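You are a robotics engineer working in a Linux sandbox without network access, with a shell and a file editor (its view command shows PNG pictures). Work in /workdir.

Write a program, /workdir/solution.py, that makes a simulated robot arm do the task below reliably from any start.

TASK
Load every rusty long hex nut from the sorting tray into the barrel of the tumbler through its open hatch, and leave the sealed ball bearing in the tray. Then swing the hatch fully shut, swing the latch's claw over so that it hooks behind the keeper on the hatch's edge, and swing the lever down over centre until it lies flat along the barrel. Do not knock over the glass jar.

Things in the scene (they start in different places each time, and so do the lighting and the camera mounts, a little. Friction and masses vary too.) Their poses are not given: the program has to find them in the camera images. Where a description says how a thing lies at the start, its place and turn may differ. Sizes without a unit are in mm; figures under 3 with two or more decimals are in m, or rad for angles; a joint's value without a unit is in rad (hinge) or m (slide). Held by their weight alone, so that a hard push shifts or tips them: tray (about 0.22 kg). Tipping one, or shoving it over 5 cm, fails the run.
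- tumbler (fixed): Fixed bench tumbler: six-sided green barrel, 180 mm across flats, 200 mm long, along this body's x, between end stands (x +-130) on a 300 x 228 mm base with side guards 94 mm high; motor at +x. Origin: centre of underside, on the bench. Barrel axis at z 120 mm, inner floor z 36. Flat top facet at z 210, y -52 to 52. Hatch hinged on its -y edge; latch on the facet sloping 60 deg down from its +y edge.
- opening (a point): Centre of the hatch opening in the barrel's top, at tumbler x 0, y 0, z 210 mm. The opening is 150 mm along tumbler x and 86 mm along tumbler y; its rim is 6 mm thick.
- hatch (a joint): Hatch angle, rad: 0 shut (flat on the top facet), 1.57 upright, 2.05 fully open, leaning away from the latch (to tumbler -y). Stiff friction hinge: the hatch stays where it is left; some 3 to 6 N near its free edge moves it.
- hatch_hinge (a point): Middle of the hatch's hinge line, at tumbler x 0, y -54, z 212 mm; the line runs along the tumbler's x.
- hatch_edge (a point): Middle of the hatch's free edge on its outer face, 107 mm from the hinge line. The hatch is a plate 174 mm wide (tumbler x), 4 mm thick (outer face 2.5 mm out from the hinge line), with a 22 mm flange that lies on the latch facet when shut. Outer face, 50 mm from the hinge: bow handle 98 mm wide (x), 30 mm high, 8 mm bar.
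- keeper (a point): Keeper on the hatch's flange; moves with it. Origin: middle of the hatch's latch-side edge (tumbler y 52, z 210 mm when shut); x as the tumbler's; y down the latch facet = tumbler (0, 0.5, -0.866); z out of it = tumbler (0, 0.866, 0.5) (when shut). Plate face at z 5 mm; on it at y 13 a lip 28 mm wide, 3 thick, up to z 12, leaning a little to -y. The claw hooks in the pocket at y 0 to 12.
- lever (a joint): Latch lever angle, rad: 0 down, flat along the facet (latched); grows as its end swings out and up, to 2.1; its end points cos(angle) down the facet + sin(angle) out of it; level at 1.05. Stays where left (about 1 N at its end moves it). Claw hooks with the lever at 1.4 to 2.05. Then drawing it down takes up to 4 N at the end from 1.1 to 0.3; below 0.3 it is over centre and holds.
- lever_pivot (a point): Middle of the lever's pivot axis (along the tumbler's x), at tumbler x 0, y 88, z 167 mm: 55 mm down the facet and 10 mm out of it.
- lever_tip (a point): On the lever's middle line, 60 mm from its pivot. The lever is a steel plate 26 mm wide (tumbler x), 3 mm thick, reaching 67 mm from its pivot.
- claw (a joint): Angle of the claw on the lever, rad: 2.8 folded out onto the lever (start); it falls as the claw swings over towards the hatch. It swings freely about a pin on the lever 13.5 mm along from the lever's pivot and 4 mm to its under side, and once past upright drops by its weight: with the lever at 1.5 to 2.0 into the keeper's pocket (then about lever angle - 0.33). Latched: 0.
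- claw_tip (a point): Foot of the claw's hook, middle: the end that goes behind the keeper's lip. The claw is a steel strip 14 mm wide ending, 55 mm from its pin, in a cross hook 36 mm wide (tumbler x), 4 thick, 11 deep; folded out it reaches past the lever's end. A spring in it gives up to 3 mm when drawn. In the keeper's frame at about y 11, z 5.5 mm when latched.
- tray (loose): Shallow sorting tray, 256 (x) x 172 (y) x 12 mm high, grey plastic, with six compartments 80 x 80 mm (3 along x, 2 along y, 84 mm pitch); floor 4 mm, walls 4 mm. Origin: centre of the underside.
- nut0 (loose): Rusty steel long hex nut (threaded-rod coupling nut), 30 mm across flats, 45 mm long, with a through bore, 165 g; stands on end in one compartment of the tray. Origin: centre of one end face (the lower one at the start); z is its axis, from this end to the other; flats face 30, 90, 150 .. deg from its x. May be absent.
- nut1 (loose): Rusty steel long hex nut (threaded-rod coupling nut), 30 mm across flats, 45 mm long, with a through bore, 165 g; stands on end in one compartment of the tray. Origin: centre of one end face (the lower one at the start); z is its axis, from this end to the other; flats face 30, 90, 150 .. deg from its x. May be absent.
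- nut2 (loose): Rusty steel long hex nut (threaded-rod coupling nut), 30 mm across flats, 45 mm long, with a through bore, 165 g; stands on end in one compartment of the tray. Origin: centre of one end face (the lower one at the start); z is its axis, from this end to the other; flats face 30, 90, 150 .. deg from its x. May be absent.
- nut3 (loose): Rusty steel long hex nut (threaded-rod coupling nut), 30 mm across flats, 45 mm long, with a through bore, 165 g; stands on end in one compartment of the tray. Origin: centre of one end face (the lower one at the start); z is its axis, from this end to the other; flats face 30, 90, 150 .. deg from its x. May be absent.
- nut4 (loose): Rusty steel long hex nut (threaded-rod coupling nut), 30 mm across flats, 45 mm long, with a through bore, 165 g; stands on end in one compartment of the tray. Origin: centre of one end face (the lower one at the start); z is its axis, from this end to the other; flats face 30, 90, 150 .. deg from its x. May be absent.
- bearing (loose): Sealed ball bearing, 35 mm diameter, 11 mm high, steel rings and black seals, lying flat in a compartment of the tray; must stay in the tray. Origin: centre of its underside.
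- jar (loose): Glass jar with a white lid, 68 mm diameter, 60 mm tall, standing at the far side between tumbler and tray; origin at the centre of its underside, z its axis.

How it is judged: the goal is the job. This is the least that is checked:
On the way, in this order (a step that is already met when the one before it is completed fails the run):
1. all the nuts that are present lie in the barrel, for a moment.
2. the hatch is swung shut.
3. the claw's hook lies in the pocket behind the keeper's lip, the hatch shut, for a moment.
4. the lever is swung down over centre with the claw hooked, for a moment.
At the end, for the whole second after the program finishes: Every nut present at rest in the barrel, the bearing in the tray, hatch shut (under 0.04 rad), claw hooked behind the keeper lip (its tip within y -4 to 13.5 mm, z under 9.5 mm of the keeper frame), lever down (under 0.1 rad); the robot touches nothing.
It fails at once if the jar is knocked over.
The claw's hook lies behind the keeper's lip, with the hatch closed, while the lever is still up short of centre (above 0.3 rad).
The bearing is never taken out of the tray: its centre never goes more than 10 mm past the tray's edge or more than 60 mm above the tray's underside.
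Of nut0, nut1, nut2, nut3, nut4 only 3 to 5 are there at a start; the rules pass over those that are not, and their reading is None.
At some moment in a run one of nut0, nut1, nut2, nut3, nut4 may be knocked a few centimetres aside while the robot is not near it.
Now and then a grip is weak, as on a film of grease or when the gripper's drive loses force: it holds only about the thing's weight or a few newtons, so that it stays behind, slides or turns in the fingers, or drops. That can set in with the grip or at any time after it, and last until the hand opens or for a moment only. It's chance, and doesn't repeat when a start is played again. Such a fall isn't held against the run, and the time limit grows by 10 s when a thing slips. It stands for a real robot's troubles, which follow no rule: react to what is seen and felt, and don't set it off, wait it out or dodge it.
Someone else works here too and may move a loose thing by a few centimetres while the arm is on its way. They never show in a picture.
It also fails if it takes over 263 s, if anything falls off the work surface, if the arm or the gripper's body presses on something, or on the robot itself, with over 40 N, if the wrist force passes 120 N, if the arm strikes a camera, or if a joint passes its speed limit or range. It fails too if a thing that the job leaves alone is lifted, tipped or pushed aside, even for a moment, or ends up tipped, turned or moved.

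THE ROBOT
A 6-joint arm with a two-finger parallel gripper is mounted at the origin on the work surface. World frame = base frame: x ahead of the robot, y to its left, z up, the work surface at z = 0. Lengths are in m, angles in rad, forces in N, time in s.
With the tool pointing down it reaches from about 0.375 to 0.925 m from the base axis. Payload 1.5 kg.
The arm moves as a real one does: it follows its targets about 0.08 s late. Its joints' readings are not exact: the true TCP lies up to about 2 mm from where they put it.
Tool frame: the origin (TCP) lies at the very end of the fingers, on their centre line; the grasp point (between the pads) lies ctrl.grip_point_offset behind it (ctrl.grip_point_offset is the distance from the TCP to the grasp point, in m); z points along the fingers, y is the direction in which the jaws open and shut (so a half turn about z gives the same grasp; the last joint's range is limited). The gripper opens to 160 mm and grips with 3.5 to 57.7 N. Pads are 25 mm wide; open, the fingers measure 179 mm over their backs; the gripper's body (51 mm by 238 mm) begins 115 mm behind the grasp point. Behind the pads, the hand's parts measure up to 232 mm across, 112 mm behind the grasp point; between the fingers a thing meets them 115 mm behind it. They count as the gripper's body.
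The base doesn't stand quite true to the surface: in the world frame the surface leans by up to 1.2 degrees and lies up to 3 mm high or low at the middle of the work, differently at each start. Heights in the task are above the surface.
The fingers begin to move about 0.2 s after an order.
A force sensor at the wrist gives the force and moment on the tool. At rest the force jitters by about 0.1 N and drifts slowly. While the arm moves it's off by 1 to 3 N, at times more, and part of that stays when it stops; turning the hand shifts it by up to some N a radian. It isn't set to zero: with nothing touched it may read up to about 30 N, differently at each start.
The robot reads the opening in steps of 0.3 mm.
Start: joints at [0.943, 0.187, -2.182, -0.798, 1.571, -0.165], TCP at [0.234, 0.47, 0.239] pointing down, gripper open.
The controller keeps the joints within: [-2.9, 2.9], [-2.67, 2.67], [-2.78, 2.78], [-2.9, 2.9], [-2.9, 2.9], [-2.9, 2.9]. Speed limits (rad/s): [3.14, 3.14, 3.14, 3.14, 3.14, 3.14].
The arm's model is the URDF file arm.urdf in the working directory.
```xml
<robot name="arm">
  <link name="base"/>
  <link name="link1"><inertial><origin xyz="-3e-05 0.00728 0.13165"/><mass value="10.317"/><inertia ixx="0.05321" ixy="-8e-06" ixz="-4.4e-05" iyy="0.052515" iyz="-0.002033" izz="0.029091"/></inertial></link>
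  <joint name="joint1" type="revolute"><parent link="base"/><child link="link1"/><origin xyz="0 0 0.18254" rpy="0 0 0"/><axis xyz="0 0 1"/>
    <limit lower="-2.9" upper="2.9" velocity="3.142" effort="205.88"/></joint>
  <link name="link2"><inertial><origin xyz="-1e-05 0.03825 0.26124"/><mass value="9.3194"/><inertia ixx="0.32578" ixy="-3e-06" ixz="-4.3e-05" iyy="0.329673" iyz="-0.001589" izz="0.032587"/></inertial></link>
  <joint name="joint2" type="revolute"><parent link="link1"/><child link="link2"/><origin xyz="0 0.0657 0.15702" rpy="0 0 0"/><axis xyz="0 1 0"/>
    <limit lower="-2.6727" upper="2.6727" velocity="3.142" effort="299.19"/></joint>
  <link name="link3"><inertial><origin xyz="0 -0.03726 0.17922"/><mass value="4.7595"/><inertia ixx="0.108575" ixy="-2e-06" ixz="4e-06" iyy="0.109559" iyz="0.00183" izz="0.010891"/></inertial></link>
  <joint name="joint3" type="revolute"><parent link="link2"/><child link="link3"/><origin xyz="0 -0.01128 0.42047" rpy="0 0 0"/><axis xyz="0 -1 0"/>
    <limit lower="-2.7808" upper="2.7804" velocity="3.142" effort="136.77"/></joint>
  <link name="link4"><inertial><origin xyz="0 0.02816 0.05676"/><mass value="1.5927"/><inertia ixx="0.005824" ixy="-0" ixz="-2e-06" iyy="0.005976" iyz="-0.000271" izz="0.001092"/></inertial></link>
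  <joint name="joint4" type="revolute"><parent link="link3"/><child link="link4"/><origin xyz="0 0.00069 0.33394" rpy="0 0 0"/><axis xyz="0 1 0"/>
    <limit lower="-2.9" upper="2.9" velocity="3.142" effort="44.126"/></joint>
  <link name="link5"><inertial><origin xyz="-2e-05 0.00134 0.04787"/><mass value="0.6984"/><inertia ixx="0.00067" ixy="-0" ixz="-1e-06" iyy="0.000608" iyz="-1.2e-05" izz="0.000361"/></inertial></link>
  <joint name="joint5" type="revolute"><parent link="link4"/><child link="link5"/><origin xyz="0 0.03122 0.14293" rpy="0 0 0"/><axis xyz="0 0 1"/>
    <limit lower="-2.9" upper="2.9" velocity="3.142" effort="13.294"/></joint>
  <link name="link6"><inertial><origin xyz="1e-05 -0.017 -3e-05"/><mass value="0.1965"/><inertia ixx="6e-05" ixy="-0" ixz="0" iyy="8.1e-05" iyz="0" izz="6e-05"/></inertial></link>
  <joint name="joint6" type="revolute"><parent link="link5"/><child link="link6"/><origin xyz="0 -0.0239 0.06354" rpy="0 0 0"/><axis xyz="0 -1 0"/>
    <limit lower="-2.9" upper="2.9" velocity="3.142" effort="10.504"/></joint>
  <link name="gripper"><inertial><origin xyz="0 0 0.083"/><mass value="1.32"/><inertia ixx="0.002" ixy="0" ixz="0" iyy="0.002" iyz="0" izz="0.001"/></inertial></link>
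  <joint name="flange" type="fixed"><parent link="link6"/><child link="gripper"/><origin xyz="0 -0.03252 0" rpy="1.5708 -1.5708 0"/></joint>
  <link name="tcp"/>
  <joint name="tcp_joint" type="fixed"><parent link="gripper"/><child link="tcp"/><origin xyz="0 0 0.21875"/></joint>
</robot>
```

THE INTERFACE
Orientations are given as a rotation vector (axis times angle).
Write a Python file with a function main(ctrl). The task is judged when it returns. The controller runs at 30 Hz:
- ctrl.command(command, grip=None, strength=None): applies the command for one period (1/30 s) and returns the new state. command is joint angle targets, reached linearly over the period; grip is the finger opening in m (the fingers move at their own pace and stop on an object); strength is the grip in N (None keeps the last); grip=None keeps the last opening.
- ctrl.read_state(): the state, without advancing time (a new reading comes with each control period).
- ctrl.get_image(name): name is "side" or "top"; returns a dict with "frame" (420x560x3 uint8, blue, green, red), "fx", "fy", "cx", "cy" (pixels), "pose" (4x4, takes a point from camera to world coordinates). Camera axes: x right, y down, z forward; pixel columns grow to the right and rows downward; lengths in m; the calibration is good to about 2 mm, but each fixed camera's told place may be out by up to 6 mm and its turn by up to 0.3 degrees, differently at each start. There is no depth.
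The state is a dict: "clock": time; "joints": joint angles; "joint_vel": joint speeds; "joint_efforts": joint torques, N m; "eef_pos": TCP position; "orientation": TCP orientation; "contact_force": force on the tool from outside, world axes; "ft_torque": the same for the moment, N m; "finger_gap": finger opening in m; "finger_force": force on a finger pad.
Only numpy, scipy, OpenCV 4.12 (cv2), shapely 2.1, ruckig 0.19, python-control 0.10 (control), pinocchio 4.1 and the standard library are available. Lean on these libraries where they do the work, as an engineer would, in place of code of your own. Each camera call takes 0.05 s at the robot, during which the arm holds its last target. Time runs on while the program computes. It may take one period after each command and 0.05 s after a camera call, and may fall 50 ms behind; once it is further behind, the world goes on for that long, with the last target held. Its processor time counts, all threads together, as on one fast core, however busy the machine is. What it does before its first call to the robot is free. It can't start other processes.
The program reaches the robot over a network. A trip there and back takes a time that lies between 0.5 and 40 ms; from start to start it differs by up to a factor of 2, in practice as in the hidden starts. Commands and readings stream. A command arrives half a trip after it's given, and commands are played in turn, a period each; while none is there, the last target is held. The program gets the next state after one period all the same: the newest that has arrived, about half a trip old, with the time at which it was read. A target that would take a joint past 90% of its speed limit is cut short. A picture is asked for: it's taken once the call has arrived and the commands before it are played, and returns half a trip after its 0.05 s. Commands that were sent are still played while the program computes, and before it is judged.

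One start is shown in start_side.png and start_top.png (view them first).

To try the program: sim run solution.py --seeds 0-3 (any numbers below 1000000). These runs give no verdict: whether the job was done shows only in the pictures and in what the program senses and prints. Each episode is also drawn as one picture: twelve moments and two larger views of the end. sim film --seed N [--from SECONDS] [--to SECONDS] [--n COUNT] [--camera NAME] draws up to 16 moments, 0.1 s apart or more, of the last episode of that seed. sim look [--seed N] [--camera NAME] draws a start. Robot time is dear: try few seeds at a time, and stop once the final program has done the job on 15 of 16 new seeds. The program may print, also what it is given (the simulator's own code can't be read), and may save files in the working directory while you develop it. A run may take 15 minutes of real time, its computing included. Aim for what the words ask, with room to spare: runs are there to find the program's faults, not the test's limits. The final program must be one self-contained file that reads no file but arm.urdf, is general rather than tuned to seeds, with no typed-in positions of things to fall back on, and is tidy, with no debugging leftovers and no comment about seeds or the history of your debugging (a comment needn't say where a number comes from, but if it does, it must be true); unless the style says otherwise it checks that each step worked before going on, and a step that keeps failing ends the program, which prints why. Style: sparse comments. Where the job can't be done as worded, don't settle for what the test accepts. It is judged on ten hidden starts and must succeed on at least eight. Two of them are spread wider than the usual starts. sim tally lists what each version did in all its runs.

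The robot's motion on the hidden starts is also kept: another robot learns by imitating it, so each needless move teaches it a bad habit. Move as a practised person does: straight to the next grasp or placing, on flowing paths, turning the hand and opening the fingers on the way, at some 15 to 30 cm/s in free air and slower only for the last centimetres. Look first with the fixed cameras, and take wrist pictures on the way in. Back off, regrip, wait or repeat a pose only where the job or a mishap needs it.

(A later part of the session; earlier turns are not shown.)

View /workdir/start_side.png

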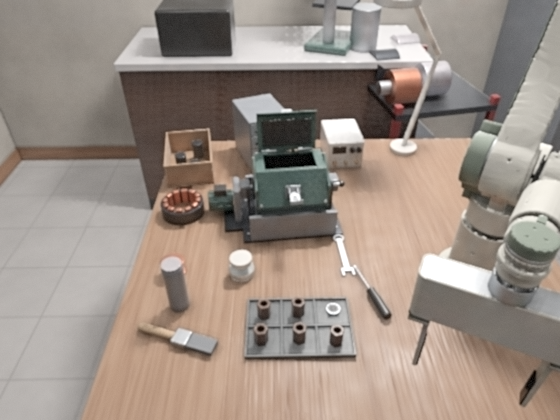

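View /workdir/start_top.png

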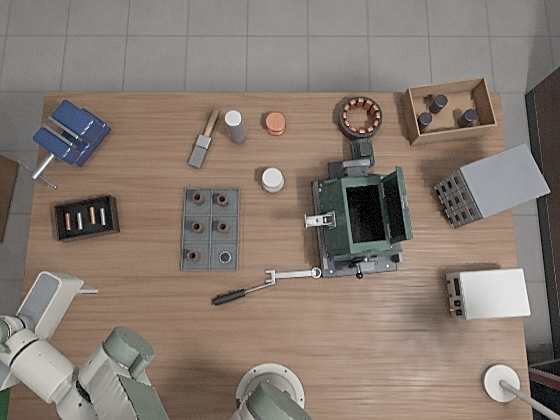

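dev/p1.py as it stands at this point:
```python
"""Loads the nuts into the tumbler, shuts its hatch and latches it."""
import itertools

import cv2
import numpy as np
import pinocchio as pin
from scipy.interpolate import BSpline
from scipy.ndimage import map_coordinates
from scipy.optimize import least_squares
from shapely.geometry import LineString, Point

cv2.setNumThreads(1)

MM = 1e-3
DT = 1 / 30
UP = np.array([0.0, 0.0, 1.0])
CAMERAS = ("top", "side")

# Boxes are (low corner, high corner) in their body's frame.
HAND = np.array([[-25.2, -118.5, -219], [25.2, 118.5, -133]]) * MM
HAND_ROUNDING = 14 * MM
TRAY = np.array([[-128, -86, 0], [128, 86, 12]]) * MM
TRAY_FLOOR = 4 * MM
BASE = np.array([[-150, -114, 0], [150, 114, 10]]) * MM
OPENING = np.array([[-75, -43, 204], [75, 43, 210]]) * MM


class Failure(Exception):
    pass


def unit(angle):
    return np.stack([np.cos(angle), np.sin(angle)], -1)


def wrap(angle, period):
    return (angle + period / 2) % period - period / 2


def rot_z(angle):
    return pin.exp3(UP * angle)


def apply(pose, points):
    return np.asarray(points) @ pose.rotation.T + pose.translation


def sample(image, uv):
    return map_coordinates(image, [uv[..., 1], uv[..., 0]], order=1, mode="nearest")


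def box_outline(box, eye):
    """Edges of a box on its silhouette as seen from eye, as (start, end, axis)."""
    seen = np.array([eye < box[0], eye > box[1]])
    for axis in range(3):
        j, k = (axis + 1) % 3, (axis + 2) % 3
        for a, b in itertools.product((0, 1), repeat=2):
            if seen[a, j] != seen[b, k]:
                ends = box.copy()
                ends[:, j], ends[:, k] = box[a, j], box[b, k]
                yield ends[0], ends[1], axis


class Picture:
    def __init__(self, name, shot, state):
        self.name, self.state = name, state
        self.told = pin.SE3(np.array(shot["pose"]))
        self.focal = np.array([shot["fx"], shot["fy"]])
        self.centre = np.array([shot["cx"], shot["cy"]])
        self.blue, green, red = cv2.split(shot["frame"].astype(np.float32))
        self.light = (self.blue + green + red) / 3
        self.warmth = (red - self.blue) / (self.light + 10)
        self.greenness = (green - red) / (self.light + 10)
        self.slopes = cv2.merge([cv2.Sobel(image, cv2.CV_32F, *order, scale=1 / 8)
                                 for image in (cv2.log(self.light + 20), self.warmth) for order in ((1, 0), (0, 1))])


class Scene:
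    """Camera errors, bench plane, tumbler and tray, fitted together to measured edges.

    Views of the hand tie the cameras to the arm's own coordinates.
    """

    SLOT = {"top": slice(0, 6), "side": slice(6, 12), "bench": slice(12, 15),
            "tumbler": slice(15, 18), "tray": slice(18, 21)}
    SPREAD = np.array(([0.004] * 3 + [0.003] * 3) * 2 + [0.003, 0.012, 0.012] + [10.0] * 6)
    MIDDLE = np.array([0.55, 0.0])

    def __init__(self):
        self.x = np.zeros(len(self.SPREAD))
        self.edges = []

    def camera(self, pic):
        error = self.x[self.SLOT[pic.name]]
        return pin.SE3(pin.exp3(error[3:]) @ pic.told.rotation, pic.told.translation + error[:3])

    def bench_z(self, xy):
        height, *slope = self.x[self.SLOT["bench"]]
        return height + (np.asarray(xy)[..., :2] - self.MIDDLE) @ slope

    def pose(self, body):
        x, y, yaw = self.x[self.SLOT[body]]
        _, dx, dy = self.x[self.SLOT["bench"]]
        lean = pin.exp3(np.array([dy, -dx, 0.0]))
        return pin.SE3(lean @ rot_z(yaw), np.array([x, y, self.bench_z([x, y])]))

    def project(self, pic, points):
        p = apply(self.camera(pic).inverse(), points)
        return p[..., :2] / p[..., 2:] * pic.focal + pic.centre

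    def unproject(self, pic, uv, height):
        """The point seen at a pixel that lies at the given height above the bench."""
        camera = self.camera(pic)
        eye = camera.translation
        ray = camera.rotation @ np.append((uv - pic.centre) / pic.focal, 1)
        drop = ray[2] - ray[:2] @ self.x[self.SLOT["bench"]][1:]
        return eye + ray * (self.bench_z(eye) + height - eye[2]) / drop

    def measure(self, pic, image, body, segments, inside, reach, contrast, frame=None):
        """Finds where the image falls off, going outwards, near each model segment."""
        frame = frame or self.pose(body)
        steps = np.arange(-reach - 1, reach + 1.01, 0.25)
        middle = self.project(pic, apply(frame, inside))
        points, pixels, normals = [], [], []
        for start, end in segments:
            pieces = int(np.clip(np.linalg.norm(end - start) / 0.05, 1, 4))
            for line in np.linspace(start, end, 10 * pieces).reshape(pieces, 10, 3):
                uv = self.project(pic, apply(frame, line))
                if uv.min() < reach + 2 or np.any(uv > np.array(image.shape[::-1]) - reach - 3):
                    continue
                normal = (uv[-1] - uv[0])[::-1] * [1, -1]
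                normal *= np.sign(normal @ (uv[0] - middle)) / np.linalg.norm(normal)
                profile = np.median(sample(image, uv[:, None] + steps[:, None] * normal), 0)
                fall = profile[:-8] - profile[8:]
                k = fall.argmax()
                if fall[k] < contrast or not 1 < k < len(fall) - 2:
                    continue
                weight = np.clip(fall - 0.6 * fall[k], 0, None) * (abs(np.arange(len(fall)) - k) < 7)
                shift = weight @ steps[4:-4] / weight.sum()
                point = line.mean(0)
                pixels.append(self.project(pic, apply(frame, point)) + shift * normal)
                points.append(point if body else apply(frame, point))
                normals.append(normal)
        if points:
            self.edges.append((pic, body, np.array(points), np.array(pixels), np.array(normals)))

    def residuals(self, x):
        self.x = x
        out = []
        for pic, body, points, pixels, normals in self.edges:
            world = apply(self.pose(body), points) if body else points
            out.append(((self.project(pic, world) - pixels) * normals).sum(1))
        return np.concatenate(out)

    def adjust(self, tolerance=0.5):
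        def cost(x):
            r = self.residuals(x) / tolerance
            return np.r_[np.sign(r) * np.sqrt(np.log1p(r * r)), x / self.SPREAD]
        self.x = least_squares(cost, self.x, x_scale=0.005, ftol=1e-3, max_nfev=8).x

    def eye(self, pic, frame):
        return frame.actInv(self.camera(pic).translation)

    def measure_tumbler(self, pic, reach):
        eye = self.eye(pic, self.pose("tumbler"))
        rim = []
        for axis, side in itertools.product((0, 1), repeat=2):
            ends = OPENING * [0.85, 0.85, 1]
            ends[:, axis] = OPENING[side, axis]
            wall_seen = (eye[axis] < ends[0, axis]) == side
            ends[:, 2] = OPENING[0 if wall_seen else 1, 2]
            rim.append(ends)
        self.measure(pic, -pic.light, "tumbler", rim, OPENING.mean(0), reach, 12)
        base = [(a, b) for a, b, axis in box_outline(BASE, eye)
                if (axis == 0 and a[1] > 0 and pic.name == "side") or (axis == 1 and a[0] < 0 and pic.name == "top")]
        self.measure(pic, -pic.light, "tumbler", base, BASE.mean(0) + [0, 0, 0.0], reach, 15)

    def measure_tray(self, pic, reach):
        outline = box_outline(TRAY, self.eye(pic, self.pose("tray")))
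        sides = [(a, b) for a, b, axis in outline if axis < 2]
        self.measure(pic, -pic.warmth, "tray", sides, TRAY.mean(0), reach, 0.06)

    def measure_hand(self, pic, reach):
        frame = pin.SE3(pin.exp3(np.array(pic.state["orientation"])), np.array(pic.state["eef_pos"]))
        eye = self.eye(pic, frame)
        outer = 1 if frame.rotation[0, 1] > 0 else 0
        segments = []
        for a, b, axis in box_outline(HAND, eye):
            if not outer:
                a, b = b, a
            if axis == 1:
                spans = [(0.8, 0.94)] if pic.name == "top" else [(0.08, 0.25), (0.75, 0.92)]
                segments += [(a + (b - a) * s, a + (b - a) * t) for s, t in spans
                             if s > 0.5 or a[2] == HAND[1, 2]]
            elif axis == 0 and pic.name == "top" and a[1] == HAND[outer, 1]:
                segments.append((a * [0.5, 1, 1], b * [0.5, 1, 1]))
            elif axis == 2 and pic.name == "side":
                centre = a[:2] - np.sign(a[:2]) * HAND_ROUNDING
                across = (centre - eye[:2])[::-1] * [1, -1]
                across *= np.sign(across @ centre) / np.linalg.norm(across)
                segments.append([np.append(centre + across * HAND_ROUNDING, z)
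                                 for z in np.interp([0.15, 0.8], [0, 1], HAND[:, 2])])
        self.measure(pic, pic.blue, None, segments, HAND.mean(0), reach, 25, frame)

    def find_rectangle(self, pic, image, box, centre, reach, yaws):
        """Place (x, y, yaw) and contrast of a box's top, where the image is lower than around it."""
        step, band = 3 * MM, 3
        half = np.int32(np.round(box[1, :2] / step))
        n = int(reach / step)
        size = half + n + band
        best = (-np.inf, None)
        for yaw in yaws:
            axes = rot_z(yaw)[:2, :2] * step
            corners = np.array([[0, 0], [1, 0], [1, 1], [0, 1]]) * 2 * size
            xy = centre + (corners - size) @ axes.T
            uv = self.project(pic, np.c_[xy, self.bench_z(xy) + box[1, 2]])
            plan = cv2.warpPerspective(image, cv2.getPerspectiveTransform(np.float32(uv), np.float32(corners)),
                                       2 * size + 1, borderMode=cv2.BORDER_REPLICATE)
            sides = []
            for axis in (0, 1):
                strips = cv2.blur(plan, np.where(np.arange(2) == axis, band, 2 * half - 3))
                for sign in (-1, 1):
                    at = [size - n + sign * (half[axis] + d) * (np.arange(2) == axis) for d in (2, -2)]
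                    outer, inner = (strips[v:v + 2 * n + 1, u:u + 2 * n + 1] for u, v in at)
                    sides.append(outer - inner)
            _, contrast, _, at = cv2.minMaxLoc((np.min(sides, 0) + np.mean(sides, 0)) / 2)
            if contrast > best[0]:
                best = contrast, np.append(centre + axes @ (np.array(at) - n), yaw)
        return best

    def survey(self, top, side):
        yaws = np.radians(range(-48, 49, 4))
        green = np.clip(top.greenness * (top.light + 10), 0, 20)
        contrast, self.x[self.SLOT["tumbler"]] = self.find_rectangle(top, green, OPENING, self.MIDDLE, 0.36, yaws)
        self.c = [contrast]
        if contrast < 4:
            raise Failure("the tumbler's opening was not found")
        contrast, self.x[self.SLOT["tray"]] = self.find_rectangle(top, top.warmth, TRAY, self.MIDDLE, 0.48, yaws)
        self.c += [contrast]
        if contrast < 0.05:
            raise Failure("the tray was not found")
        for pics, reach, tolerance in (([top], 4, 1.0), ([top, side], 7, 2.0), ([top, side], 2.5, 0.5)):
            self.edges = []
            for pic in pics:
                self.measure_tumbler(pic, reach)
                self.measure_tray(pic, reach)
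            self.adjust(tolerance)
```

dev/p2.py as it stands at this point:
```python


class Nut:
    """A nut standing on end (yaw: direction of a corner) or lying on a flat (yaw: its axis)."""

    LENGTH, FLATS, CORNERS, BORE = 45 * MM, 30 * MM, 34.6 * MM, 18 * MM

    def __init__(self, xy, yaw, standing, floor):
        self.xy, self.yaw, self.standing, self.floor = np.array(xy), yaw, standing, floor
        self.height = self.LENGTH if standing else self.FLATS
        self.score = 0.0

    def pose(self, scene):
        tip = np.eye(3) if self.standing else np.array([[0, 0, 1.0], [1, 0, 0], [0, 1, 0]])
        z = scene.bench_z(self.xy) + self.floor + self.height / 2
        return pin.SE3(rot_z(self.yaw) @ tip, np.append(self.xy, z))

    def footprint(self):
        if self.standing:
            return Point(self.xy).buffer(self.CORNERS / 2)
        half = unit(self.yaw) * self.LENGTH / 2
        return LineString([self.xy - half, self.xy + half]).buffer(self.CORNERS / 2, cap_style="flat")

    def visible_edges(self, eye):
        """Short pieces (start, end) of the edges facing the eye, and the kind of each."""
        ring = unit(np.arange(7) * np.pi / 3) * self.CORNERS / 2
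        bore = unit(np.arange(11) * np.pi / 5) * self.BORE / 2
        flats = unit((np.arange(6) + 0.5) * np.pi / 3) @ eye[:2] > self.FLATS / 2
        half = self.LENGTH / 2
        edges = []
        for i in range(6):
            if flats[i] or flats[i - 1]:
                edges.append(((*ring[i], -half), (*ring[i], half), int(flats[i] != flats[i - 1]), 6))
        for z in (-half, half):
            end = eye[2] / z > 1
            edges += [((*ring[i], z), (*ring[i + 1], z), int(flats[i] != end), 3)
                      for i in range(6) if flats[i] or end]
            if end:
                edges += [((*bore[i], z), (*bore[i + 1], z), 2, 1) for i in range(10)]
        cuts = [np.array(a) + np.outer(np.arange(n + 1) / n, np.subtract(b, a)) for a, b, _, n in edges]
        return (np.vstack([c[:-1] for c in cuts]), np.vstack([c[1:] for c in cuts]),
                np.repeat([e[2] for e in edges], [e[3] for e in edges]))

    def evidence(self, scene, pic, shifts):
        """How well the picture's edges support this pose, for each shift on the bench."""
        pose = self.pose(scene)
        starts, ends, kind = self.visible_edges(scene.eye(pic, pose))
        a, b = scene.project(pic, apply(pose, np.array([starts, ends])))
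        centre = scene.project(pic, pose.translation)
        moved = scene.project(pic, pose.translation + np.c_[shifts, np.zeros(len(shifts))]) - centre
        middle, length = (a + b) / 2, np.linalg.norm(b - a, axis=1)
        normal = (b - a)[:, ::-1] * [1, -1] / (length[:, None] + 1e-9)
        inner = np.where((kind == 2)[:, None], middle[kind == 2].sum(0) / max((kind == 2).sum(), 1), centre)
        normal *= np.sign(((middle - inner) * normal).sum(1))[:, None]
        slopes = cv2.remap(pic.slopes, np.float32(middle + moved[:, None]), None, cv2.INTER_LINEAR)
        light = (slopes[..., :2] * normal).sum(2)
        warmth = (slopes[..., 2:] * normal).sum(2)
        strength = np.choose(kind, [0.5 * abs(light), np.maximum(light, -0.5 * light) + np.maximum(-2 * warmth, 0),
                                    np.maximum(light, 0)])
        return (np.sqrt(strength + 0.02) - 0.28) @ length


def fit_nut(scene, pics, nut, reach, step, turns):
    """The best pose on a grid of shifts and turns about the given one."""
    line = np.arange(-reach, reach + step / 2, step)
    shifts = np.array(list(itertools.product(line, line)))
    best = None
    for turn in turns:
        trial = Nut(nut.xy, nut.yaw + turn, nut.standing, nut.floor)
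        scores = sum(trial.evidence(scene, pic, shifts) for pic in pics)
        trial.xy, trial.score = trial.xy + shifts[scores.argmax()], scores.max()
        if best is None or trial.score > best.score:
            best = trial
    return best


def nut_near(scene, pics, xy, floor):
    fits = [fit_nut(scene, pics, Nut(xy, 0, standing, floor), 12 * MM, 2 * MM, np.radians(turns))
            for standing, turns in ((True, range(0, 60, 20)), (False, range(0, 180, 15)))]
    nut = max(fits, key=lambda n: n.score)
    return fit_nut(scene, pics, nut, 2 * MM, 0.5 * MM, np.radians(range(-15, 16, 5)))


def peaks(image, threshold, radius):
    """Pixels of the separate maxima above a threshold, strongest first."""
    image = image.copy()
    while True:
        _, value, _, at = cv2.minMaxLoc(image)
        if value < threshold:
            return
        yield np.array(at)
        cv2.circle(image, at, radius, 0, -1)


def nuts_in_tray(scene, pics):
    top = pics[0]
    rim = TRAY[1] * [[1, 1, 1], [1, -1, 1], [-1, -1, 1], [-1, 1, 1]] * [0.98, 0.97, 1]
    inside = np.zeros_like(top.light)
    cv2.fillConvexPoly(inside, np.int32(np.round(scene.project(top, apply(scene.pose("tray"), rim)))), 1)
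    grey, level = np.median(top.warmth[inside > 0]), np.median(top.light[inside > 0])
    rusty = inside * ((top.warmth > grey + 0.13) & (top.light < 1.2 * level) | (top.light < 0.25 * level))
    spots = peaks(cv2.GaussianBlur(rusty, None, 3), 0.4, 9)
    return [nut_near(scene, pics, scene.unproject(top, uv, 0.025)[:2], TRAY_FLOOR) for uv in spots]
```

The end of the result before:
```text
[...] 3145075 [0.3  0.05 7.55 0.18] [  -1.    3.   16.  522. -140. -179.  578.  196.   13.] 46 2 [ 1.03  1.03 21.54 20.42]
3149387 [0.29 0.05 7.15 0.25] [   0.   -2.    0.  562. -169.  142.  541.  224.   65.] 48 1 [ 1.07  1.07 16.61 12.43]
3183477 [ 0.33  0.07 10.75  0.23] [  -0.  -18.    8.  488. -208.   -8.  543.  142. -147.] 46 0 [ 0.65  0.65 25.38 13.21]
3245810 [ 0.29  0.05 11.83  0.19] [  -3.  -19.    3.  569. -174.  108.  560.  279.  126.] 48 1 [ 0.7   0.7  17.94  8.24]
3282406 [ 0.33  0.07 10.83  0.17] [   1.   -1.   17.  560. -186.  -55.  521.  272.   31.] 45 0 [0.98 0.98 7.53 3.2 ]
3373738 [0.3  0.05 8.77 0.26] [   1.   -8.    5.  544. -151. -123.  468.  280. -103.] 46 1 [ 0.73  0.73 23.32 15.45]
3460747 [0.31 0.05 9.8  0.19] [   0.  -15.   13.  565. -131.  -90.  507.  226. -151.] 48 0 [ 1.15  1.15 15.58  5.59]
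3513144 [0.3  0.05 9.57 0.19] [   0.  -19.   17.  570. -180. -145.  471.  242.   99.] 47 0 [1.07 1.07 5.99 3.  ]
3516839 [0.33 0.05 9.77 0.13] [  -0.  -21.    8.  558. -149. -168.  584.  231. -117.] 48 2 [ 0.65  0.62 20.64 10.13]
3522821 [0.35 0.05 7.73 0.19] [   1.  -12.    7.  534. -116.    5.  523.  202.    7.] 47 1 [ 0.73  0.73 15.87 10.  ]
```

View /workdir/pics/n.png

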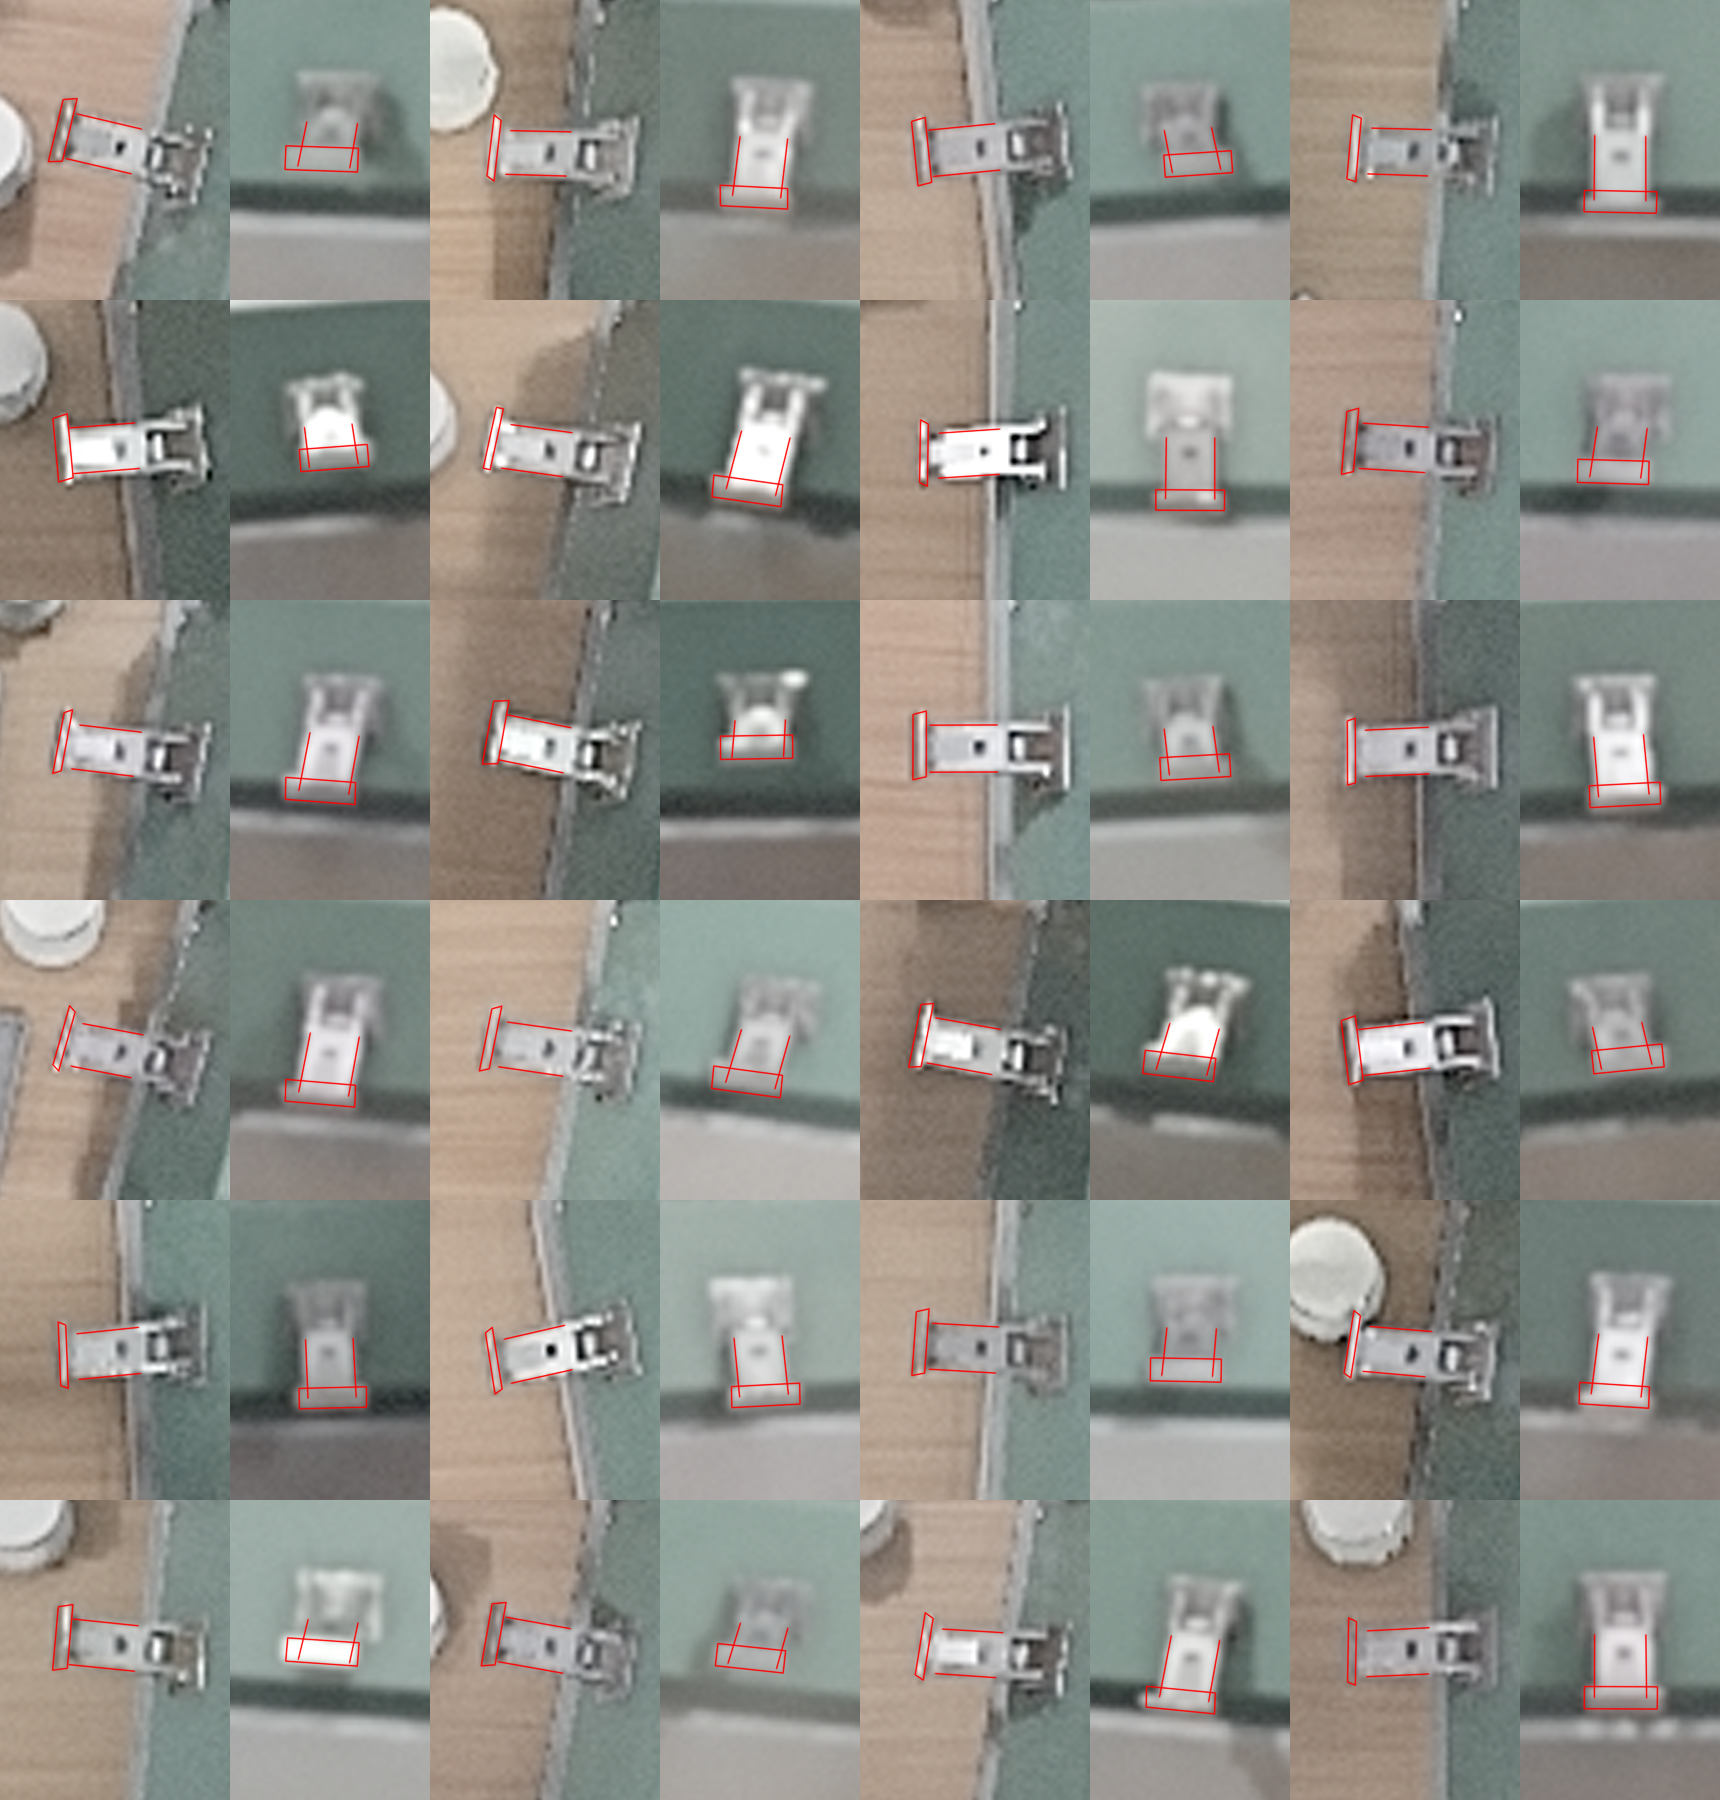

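```bash
cd /workdir; cat > dev/p4.py <<'E'


class Arm:
    """Moves the tool. A pose is the TCP's position and the rotation vector from DOWN."""

    DOWN = np.array([[0, 1, 0], [1, 0, 0], [0, 0, -1.0]])
    TURN_SPEED = 1.2

    def __init__(self, ctrl, model):
        self.ctrl, self.model, self.data = ctrl, model, model.createData()
        self.tcp = model.getFrameId("tcp")
        self.state = ctrl.read_state()
        self.joints = np.array(self.state["joints"])
        pin.framesForwardKinematics(model, self.data, self.joints)
        tool = self.data.oMf[self.tcp]
        self.pose = np.r_[tool.translation, pin.log3(tool.rotation @ self.DOWN.T)]
        self.opening = self.strength = None
        self.forces = collections.deque([np.array(self.state["contact_force"])], 3)
        self.tare()

    @property
    def gap(self):
        return self.state["finger_gap"]

    @property
    def force(self):
        return self.forces[-1] - self.bias

    def tare(self):
        self.bias = np.mean(self.forces, 0)

    def solve(self, pose):
        q, rotation = self.joints.copy(), pin.exp3(pose[3:]) @ self.DOWN
        for _ in range(8):
            jacobian = pin.computeFrameJacobian(self.model, self.data, q, self.tcp, pin.LOCAL_WORLD_ALIGNED)
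            tool = pin.updateFramePlacement(self.model, self.data, self.tcp)
            error = np.r_[pose[:3] - tool.translation, pin.log3(rotation @ tool.rotation.T)]
            if abs(error).max() < 1e-5:
                break
            q += np.linalg.solve(jacobian, error)
        if abs(error).max() > 1e-3 or np.any(abs(q) > self.model.upperPositionLimit - 0.02):
            raise Failure(f"the arm cannot reach {pose[:3].round(3)}")
        return q

    def step(self, pose=None):
        if pose is not None:
            self.pose, self.joints = pose.copy(), self.solve(pose)
        self.state = self.ctrl.command(self.joints, grip=self.opening, strength=self.strength)
        self.forces.append(np.array(self.state["contact_force"]))

    def hold(self, seconds):
        for _ in range(round(seconds / DT)):
            self.step()

    def timed(self, poses, speeds, ease):
        """One pose per period along a polyline, its corners and ends eased over some seconds."""
        poses = np.vstack([self.pose, poses])
        legs = np.diff(poses, axis=0)
        times = np.r_[0, np.cumsum(np.maximum(np.linalg.norm(legs[:, :3], axis=1) / speeds,
                                              np.linalg.norm(legs[:, 3:], axis=1) / self.TURN_SPEED))]
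        kernel = np.hanning(round(ease / DT) + 2)[1:-1]
        clock = np.arange(-len(kernel) + 2, times[-1] / DT + len(kernel)) * DT
        return np.stack([np.convolve(np.interp(clock, times, column), kernel / kernel.sum(), "valid")
                         for column in poses.T], 1)

    def move(self, poses, speeds, ease=0.4, halt=None, brake=None, on_way=None):
        """Returns False if halt() stopped the arm at once, or brake() brought it gently to rest."""
        track = self.timed(poses, speeds, ease)
        for k, pose in enumerate(track):
            self.step(pose)
            if on_way:
                on_way()
            if halt and halt():
                return False
            if brake and brake():
                for at in k + np.cumsum(np.linspace(1, 0, 9)[1:-1]):
                    self.step(np.array([np.interp(at, np.arange(len(track)), c) for c in track.T]))
                return False
        return True

    def press(self, direction, travel, force, speed=0.015):
        """Creeps along a direction until it is resisted. Returns whether it was."""
        def resisted():
            return -self.force @ direction > force
        self.move([self.pose + np.r_[direction * travel, 0, 0, 0]], speed, 0.1, halt=resisted)
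        return resisted()

    def pinch(self, strength):
        """Closes the fingers, giving way sideways so that they centre on what they meet."""
        self.opening, self.strength = 0.0, strength
        jaws = pin.exp3(self.pose[3:]) @ self.DOWN[:, 1]
        gaps = []
        for _ in range(45):
            push = self.force @ jaws
            give = np.clip(np.sign(push) * max(abs(push) - 2, 0) * 0.03 * MM, -0.5 * MM, 0.5 * MM)
            self.step(self.pose + np.r_[jaws * give, 0, 0, 0])
            gaps.append(self.gap)
            firm = self.state["finger_force"] > 2 and abs(push) < 4
            if self.gap < 15 * MM or len(gaps) > 9 and firm and np.ptp(gaps[-3:]) < 0.4 * MM:
                break
        return self.gap

    def look(self, *names):
        pics = []
        for name in names or CAMERAS:
            shot = self.ctrl.get_image(name)
            pics.append(Picture(name, shot, self.ctrl.read_state()))
        return pics

    def shade(self, scene, pic):
        """Mask of the pixels that the arm may cover in a picture."""
        pin.framesForwardKinematics(self.model, self.data, np.array(pic.state["joints"]))
        tool = self.data.oMf[self.tcp]
        joints = [np.zeros(3)] + [m.translation for m in self.data.oMi[1:]]
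        limbs = [(a, b, 0.11 if k < 4 else 0.06) for k, (a, b) in enumerate(zip(joints, joints[1:]))]
        limbs += [(*apply(tool, [[0, -0.1, -0.175], [0, 0.1, -0.175]]), 0.06),
                  (*apply(tool, [[0, 0, -0.2], [0, 0, -0.03]]), 0.045)]
        mask = np.zeros(pic.light.shape, np.uint8)
        for a, b, radius in limbs:
            for point in np.linspace(a, b, 8):
                size = radius * pic.focal[0] / scene.camera(pic).actInv(point)[2]
                cv2.circle(mask, np.int32(scene.project(pic, point)), int(abs(size)), 1, -1)
        return mask > 0


def rounded(before, corner, after):
    t = np.linspace(0, 1, 9)[:, None]
    return (1 - t) ** 2 * before + 2 * t * (1 - t) * corner + t ** 2 * after


def towards(start, end, distance):
    gap = np.linalg.norm(end - start)
    return start + (end - start) * min(distance / max(gap, 1e-9), 1)


def turning(points, start, end, first=0, last=-1):
    """Poses along the points that turn from start to end between two of them."""
    run = np.r_[0, np.cumsum(np.linalg.norm(np.diff(points, axis=0), axis=1))]
    share = np.interp(run, [run[first], run[last] + 1e-9], [0, 1])[:, None]
    return np.c_[points, start + (end - start) * share]


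FREE_SPEED = 0.28
CARRY_HEIGHT = 0.285
RELEASE_HEIGHT = 0.112
RELEASE_SPOTS = np.array([[-24, -10], [24, -10], [0, 14], [-24, 14], [24, 14]]) * MM
HOVER = 0.05
PAD_HALF = 12.5 * MM
HINGE = np.array([-54, 212]) * MM
HATCH_LENGTH, HATCH_FACE, HATCH_OPEN = 107 * MM, 2.5 * MM, 2.05
TUMBLER_BULK = np.array([[[-150, -116, 0], [150, 116, 96]], [[-110, -106, 0], [110, 106, 150]],
                         [[-110, -88, 0], [110, 88, 222]], [[-170, -60, 0], [260, 60, 170]],
                         [[-20, 0, 110], [20, 162, 205]], [[-90, -125, 200], [90, -50, 335]]]) * MM


class Job:
    def __init__(self, arm):
        self.arm, self.scene = arm, Scene()
        self.pics = self.first = arm.look()
        self.scene.survey(*self.pics)
        self.tray = self.scene.x[Scene.SLOT["tray"]].copy()
        self.hand_views = 0
        self.rise = 0.0

    @property
    def tumbler(self):
        return pin.SE3(np.eye(3), UP * self.rise) * self.scene.pose("tumbler")

    def at(self, y, z, x=0.0):
        """The pose at a point of the tumbler's frame, with the jaws along the barrel."""
        frame = self.tumbler
        return np.r_[frame.act(np.array([x, y, z])), pin.log3(frame.rotation)]

    def local(self, pose):
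        return self.tumbler.actInv(np.array(pose[:3]))

    def calibrate(self, pics):
        for reach, tolerance in ((7, 2.0), (3, 0.5)) if self.hand_views == 0 else ((3.5, 0.5),):
            if reach == 3:
                del self.scene.edges[kept:]
            kept = len(self.scene.edges)
            for pic in pics:
                self.scene.measure_hand(pic, reach)
            self.scene.adjust(tolerance)
        self.hand_views += 1

    def run(self):
        self.load_nuts()
        self.shut_hatch()
        self.hook_claw()
        self.draw_lever()

    # Nuts

    def spots_in_tray(self):
        top = self.pics[0]
        if self.pics is not self.first:
            contrast, place = self.scene.find_rectangle(top, top.warmth, TRAY, self.tray[:2], 0.07,
                                                        self.tray[2] + np.radians(range(-12, 13, 3)))
            if contrast > 0.06:
                self.tray = place
        return rusty_spots(self.scene, top, self.tray)

    def plan_grasp(self, nut, others):
        """The grasp pose and finger opening with the best mix of fit, clearance and little turning."""
        scene, frame = self.scene, self.tumbler
        square = scene.x[Scene.SLOT["tumbler"]][2]
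        faces = [(np.pi / 6, np.pi / 3, nut.FLATS)] if nut.standing else [(0, np.pi, nut.LENGTH),
                                                                         (np.pi / 2, np.pi, nut.CORNERS)]
        tip = nut.floor + (22 * MM if nut.standing else 10 * MM if nut.floor else 5 * MM)
        best = (np.inf,)
        for (normal, period, width), lean in itertools.product(faces, np.radians([0, 18, 36])):
            aligned = square + wrap(nut.yaw + normal - square, period)
            opening = width + 24 * MM
            fingers = np.array(list(itertools.product([-PAD_HALF, 0, PAD_HALF],
                                                      np.outer([-1, 1], opening / 2 + np.array([0, 0.011])).ravel(),
                                                      [0, 0.03, 0.08])))
            body = np.array(list(itertools.product([-0.026, 0.026], np.linspace(-0.119, 0.119, 9), [0.124, 0.17, 0.22])))
            for turn, skew in itertools.product((-period, 0, period) if nut.standing else (0,), (0, -0.3, 0.3)):
                yaw = aligned + turn + skew
                cost = abs(yaw - square) + 4 * abs(skew) + 3 * lean
                if cost > best[0]:
                    continue
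                rotation = rot_z(yaw) @ pin.exp3(np.array([-lean, 0, 0]))
                point = np.append(nut.xy, scene.bench_z(nut.xy) + tip + PAD_HALF * np.sin(lean))
                point[:2] -= rotation[:2, 2] * 8 * MM
                axes = rotation[:, [1, 0, 2]]
                tips, hand = point + fingers @ axes.T, point + np.vstack([fingers, body]) @ axes.T
                inside = apply(frame.inverse(), hand)[:, None]
                room = np.maximum(TUMBLER_BULK[:, 0] - inside, inside - TUMBLER_BULK[:, 1]).max(2).min()
                cost += max(8 * MM - room, 0) * 600
                for xy in others:
                    cost += max(26 * MM - np.linalg.norm(tips[:, :2] - xy, axis=1).min(), 0) * 200
                if not nut.floor:
                    warmth = sample(self.pics[0].warmth, scene.project(self.pics[0], tips))
                    cost += 4 * np.mean(warmth < 0.5 * np.median(self.pics[0].warmth[100:300, 150:400]))
                if cost < best[0]:
                    best = cost, np.r_[point, pin.log3(rotation)], opening, room
        if best[3] < 0:
            raise Failure("a nut lies too close to the tumbler to be gripped")
        return best[1:3]

    def way_over(self, start, end):
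        """Points of an arch between a place by the bench and a place inside the barrel."""
        frame = self.tumbler
        outer, inner = self.local(start), self.local(end)
        back = frame.rotation.T @ pin.exp3(start[3:])[:, 2]
        top_outer, top_inner = outer + back * (CARRY_HEIGHT - outer[2]) / back[2], np.append(inner[:2], CARRY_HEIGHT)
        span = np.linalg.norm(top_outer - top_inner)
        sweep = np.clip(2.5 * (outer[1] - 0.14), 0.03, 0.19)
        points = np.vstack([rounded(towards(top_outer, outer, sweep), top_outer,
                                    towards(top_outer, top_inner, max(span - 0.08, span / 2))),
                            rounded(towards(top_inner, top_outer, min(0.08, span / 2)), top_inner,
                                    towards(top_inner, inner, 0.08))])
        return turning(apply(frame, points), start[3:], end[3:], 2, 12)

    def approach(self, hover, opening):
        arm = self.arm
        here = self.local(arm.pose)
        if abs(here[1]) < 0.1 and abs(here[0]) < 0.1:
            path = np.vstack([self.way_over(hover, arm.pose)[::-1], hover])
        else:
            corner = np.append(hover[:2], max(hover[2], (hover[2] + arm.pose[2]) / 2))
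            path = turning(rounded(arm.pose[:3], corner, hover[:3]), arm.pose[3:], hover[3:], 0, -2)

        def open_when_clear():
            if self.local(arm.pose)[1] > 0.05 or abs(here[0]) >= 0.1:
                arm.opening = opening
        arm.move(path, FREE_SPEED, 0.45, on_way=open_when_clear)
        arm.opening = opening

    def relocate(self, nut, pics):
        """The nut as it lies now, seen from the side past the fingers, or None."""
        side = pics[-1:]
        now = fit_nut(self.scene, side, nut, 10 * MM, 1 * MM, [0])
        if not is_rusty(self.scene, side[0], now):
            now = nut_near(self.scene, side, nut.xy, nut.floor, 54 * MM)
        return now if is_rusty(self.scene, side[0], now) else None

    def pick(self, nut, others):
        """Goes to a nut and grips it. Returns whether it is in the fingers."""
        arm = self.arm
        grasp, opening = self.plan_grasp(nut, others)
        for _ in range(3):
            back = np.r_[pin.exp3(grasp[3:])[:, 2], 0, 0, 0]
            self.approach(grasp + back * HOVER, opening)
            arm.hold(DT)
            if self.hand_views == 0:
                pics = arm.look()
                self.calibrate(pics)
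            else:
                pics = arm.look("side")
            now = self.relocate(nut, pics)
            if now is None:
                return False
            moved = np.linalg.norm(now.xy - nut.xy) > 12 * MM or now.yaw != nut.yaw
            if moved:
                others = [xy for xy in others if np.linalg.norm(xy - now.xy) > nut.FLATS]
                grasp, opening = self.plan_grasp(now, others)
                nut = now
                continue
            grasp[:3] += now.pose(self.scene).translation - nut.pose(self.scene).translation
            grasp[2] += self.scene.bench_z(nut.xy) - self.z0 if False else 0
            break
        else:
            return False
        arm.tare()
        reached = arm.move([grasp + back * 0.03, grasp + back * 0.012, grasp], [0.1, 0.1, 0.06], 0.25,
                           halt=lambda: arm.force[2] > 7)
        if not reached and arm.state["eef_pos"][2] - grasp[2] > 8 * MM:
            return False
        if not reached:
            arm.step(np.r_[arm.state["eef_pos"] + UP * MM, arm.pose[3:]])
        return 25 * MM < arm.pinch(30) < 56 * MM

    def carry(self, spot):
        """Takes the gripped nut into the barrel and lets go. Returns False if it was lost on the way."""
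        arm = self.arm
        release = self.at(spot[1], RELEASE_HEIGHT, spot[0])
        path = np.vstack([self.way_over(arm.pose, release), release + np.r_[UP * 0.03, 0, 0, 0], release])
        speeds = np.r_[np.full(len(path) - 2, FREE_SPEED), 0.2, 0.1]

        def lost():
            return arm.gap < 22 * MM
        if not arm.move(path, speeds, 0.45, halt=lambda: np.linalg.norm(arm.force) > 12, brake=lost) and not lost():
            arm.move([np.r_[arm.state["eef_pos"] + UP * 2 * MM, arm.pose[3:]]], 0.1, 0.15)
            if self.local(arm.pose)[2] > OPENING[0, 2] - 0.02 or abs(self.local(arm.pose)[1]) > OPENING[1, 1]:
                raise Failure("the nut struck something on its way to the barrel")
        if lost():
            x, y, z = self.local(arm.pose)
            return abs(y) < OPENING[1, 1] and z < OPENING[1, 2]
        arm.opening = arm.gap + 16 * MM
        arm.hold(2 * DT)
        return True

    def clear_view(self):
        """Takes the hand above the opening, where it hides nothing that lies about the tray."""
        arm = self.arm
        lookout = self.at(0, CARRY_HEIGHT)
        if np.linalg.norm(self.local(arm.pose)[:2]) > 0.06:
            arm.move(np.vstack([self.way_over(arm.pose, lookout)[:9], lookout]), FREE_SPEED, 0.45)
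        else:
            arm.hold(0.4)

    def load_nuts(self):
        arm = self.arm
        spots = self.spots_in_tray()
        total, loaded, mishaps = len(spots), 0, 0
        if not spots:
            raise Failure("no nuts were found in the tray")
        while spots or loaded < total:
            if loaded + len(spots) < total:
                raise Failure("lost")
            spots.sort(key=lambda xy: np.linalg.norm(xy - self.tumbler.translation[:2]))
            nut = nut_near(self.scene, self.pics, spots[0], TRAY_FLOOR)
            if self.pick(nut, spots[1:]) and self.carry(RELEASE_SPOTS[loaded % len(RELEASE_SPOTS)]):
                loaded += 1
                self.pics = arm.look()
                if self.hand_views < 4:
                    self.calibrate(self.pics)
            else:
                mishaps += 1
                if mishaps > 6:
                    raise Failure("a nut keeps being missed or lost")
                arm.opening = 54 * MM
                self.clear_view()
                self.pics = arm.look()
            spots = self.spots_in_tray()

    # Hatch

    def shut_hatch(self):
        arm = self.arm
        here = self.local(arm.pose)
        reach = 95 * MM

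        def pushing(angle):
            y, z = HINGE + offset(angle, reach, HATCH_FACE)
            return self.at(y - PAD_HALF, z)
        behind = (HINGE + offset(HATCH_OPEN, HATCH_LENGTH, HATCH_FACE))[0] - PAD_HALF - 12 * MM
        low, high = HINGE[1] + 78 * MM, HINGE[1] + 148 * MM
        over = np.vstack([rounded(self.at(here[1], 0.28, here[0]), self.at(here[1], high, here[0]), self.at(-0.05, high)),
                          rounded(self.at(behind + 0.04, high), self.at(behind, high), self.at(behind, high - 0.04)),
                          self.at(behind, low)])
        swing = [self.at(-0.09, low + 4 * MM)] + [pushing(a) for a in np.linspace(1.45, 0.07, 12)]

        def close_when_clear():
            if self.local(arm.pose)[2] > 0.2:
                arm.opening = 0.0
        arm.tare()
        speeds = np.r_[np.full(len(over) - 1, FREE_SPEED), 0.15, np.full(len(swing) - 2, 0.13), 0.08, 0.06]
        free = arm.move(np.vstack([over, swing]), speeds, 0.3, on_way=close_when_clear,
                        halt=lambda: np.linalg.norm(arm.force) > 30)
        if not (free and arm.press(-UP, 15 * MM, 13)):
            raise Failure("the hatch did not swing shut")
        arm.hold(2 * DT)
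        short = self.local(arm.state["eef_pos"])[2] - HINGE[1] - HATCH_FACE
        print('hatch short', short)
        if abs(short) > 5 * MM:
            raise Failure(f"the hatch stopped {short / MM:.0f} mm from shut")
        self.rise = short

    # Latch

    def hook_claw(self):
        """Holds the claw by its hook, pulls the lever up with it, and lets it drop over the keeper."""
        arm = self.arm
        lever = find_lever(self.scene, arm.look())
        print('lever', lever)
        upright, over, hooking = 1.55, 2.0, 1.8

        def holding(lever, elevation):
            y, z = on_claw(lever, elevation)
            return self.at(y, z - 10 * MM)
        start = holding(lever, folded(lever))
        above = self.local(start)[1], 0.24
        here = self.local(arm.pose)
        path = np.vstack([rounded(arm.pose, self.at(here[1], above[1]), self.at(here[1] + 0.03, above[1])),
                          rounded(self.at(here[1] + 0.04, above[1]), self.at(*above), start + np.r_[UP * 0.025, 0, 0, 0]), start])
        arm.opening = HOOK_WIDTH + 22 * MM
        arm.move(path, np.r_[np.full(len(path) - 1, 0.2), 0.08], 0.3)
        arm.tare()
        gap = arm.pinch(18)
        print('hook gap', gap, (arm.pose - start)[:3])
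        if abs(gap - HOOK_WIDTH) > 3 * MM:
            raise Failure("missed hook")
        shift = arm.pose - start
        swing = [holding(lever, e) + shift for e in np.linspace(folded(lever), upright, 12)[1:]]
        swing += [holding(a, upright) + shift for a in np.linspace(lever, 1.7, 4)[1:]]
        arm.move(swing, np.r_[np.full(11, 0.09), np.full(3, 0.03)], 0.25, halt=lambda: np.linalg.norm(arm.force) > 25)
        felt = arm.press(UP, 12 * MM, 14, 0.012)
        arm.hold(2 * DT)
        shift = np.r_[arm.state["eef_pos"], arm.pose[3:]] - holding(LEVER_STOP, upright)
        print('stop', felt, shift[:3], arm.force, arm.gap)
        swing = [holding(hooking, e) + shift for e in np.linspace(upright, over, 5)]
        arm.move(swing, np.r_[0.03, np.full(4, 0.06)], 0.2)
        arm.opening = HOOK_WIDTH + 16 * MM
        arm.hold(0.4)

    def draw_lever(self):
        arm = self.arm

        def pushing(lever):
            return self.at(*on_lever(lever, 57 * MM, 1.5 * MM + PAD_HALF * abs(np.sin(lever - LEVER_LEVEL))))
        here = self.local(arm.pose)
        above = self.local(pushing(1.85))[1], 0.238
        path = rounded(self.at(here[1], above[1] - 0.01), self.at(here[1], above[1]), self.at(*above))
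        arm.opening = 0.0
        arm.move(path, 0.12, 0.25)
        arm.hold(0.1)
        arm.tare()
        arm.move([pushing(a) for a in np.linspace(1.85, 0.15, 18)], 0.05, 0.25, halt=lambda: np.linalg.norm(arm.force) > 25)
        normal = self.tumbler.rotation @ np.r_[0, unit(np.pi / 2 - LEVER_LEVEL)]
        felt = arm.press(-normal, 15 * MM, 10)
        arm.hold(2 * DT)
        print('lever down', felt, (arm.state["eef_pos"] - pushing(0)[:3]) @ normal)
        arm.move([arm.pose + np.r_[normal * 0.03, 0, 0, 0], arm.pose + np.r_[normal * 0.06 + UP * 0.08, 0, 0, 0]], 0.18, 0.3)


def main(ctrl):
    model = pin.buildModelFromUrdf("arm.urdf")
    try:
        Job(Arm(ctrl, model)).run()
    except Failure as failure:
        print(f"Stopped: {failure}")
E
python - <<'E'
s=open('dev/p1.py').read()
s=s.replace("import itertools","import collections\nimport itertools").replace("        self.c = [contrast]\n","").replace("        self.c += [contrast]\n","").replace("contrast < 4","contrast < 2")
s=s.replace("""    def pose(self, body):
        x, y, yaw = self.x[self.SLOT[body]]
""","""    def pose(self, body):
        return self.on_bench(*self.x[self.SLOT[body]])

    def on_bench(self, x, y, yaw):
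""")
open('dev/p1.py','w').write(s)
s=open('dev/p2.py').read()
s=s.replace("def nut_near(scene, pics, xy, floor):","def nut_near(scene, pics, xy, floor, reach=12 * MM):").replace("floor), 12 * MM, 2 * MM,","floor), reach, 2 * MM,")
a=s.index("def nuts_in_tray")
s=s[:a]+'''def is_rusty(scene, pic, nut):
    return True


def rusty_spots(scene, top, tray):
    """Rough places of the nuts in the tray."""
    rim = TRAY[1] * [[1, 1, 1], [1, -1, 1], [-1, -1, 1], [-1, 1, 1]] * [0.97, 0.96, 1]
    inside = np.zeros_like(top.light)
    cv2.fillConvexPoly(inside, np.int32(np.round(scene.project(top, apply(scene.on_bench(*tray), rim)))), 1)
    grey, level = np.median(top.warmth[inside > 0]), np.median(top.light[inside > 0])
    rusty = inside * ((top.warmth > grey + 0.13) & (top.light < 1.2 * level) | (top.light < 0.25 * level))
    return [scene.unproject(top, uv, 0.025)[:2] for uv in peaks(cv2.GaussianBlur(rusty, None, 3), 0.4, 9)]
'''
open('dev/p2.py','w').write(s)
E
sed -i '/self.z0 if False/d' dev/p4.py
cat > dev/rec.py <<'E'


class Rec:
    def __init__(s,c): s.c=c;s.log=[];s.shots=[];s.grip_point_offset=c.grip_point_offset
    def command(s,q,grip=None,strength=None):
        r=s.c.command(q,grip=grip,strength=strength);s.log.append((q,grip,r));return r
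    def read_state(s): return s.c.read_state()
    def get_image(s,n):
        r=s.c.get_image(n);s.shots.append((n,r,s.c.read_state(),JOB[0].scene.x.copy() if JOB else None));return r
JOB=[]
_run=Job.run
def run(self):
    JOB.append(self);_run(self)
Job.run=run
_main=main
def main(ctrl):
    import pickle
    r=Rec(ctrl)
    try:_main(r)
    finally:
        name='data/run_%d_%s.pkl'%(int(abs(r.shots[0][1]['pose'][0,3])*1e7),TAG)
        pickle.dump((r.log,r.shots,JOB[0].scene.x if JOB else None),open(name,'wb'));print(name)
E
cat > dev/mk.sh <<'E'
#!/bin/bash
# usage: mk.sh tag [extra.py]
cd /workdir; SRC="dev/p1.py dev/p2.py dev/p3.py dev/p4.py"; [ -f solution.py ] && SRC=solution.py
(cat $SRC $2; echo "TAG='$1'"; cat dev/rec.py) > dev/run.py
E
chmod +x dev/mk.sh; dev/mk.sh a; time sim run dev/run.py --seeds 1
```

```text
seed 1: ran (40.2 s, 0.81 s of it while the program computed)
  peaks (forces smoothed over 0.04 s; joint_speed as a share of its limit): {'wrist_N': 32.42, 'joint_speed': 0.33}; upsets: ['nut3 knocked at 38.7 s']
  printed:
    hatch short -0.0005437338589757957
    lever 0.625
    hook gap 0.035805 [ 5.55111512e-17 -1.38777878e-17  2.77555756e-17]
    stop True [-0.00137655  0.00400165 -0.00251546] [ 13.53362951  -3.68013525 -16.92428105] 0.035805
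    lever down True -0.0014650391381041768
    data/run_3183477_a.pkl
seed 1 drawn, picture: /workdir/pics/film_27_1.png
1 run

real	0m57.165s
user	0m0.031s
sys	0m0.008s
```

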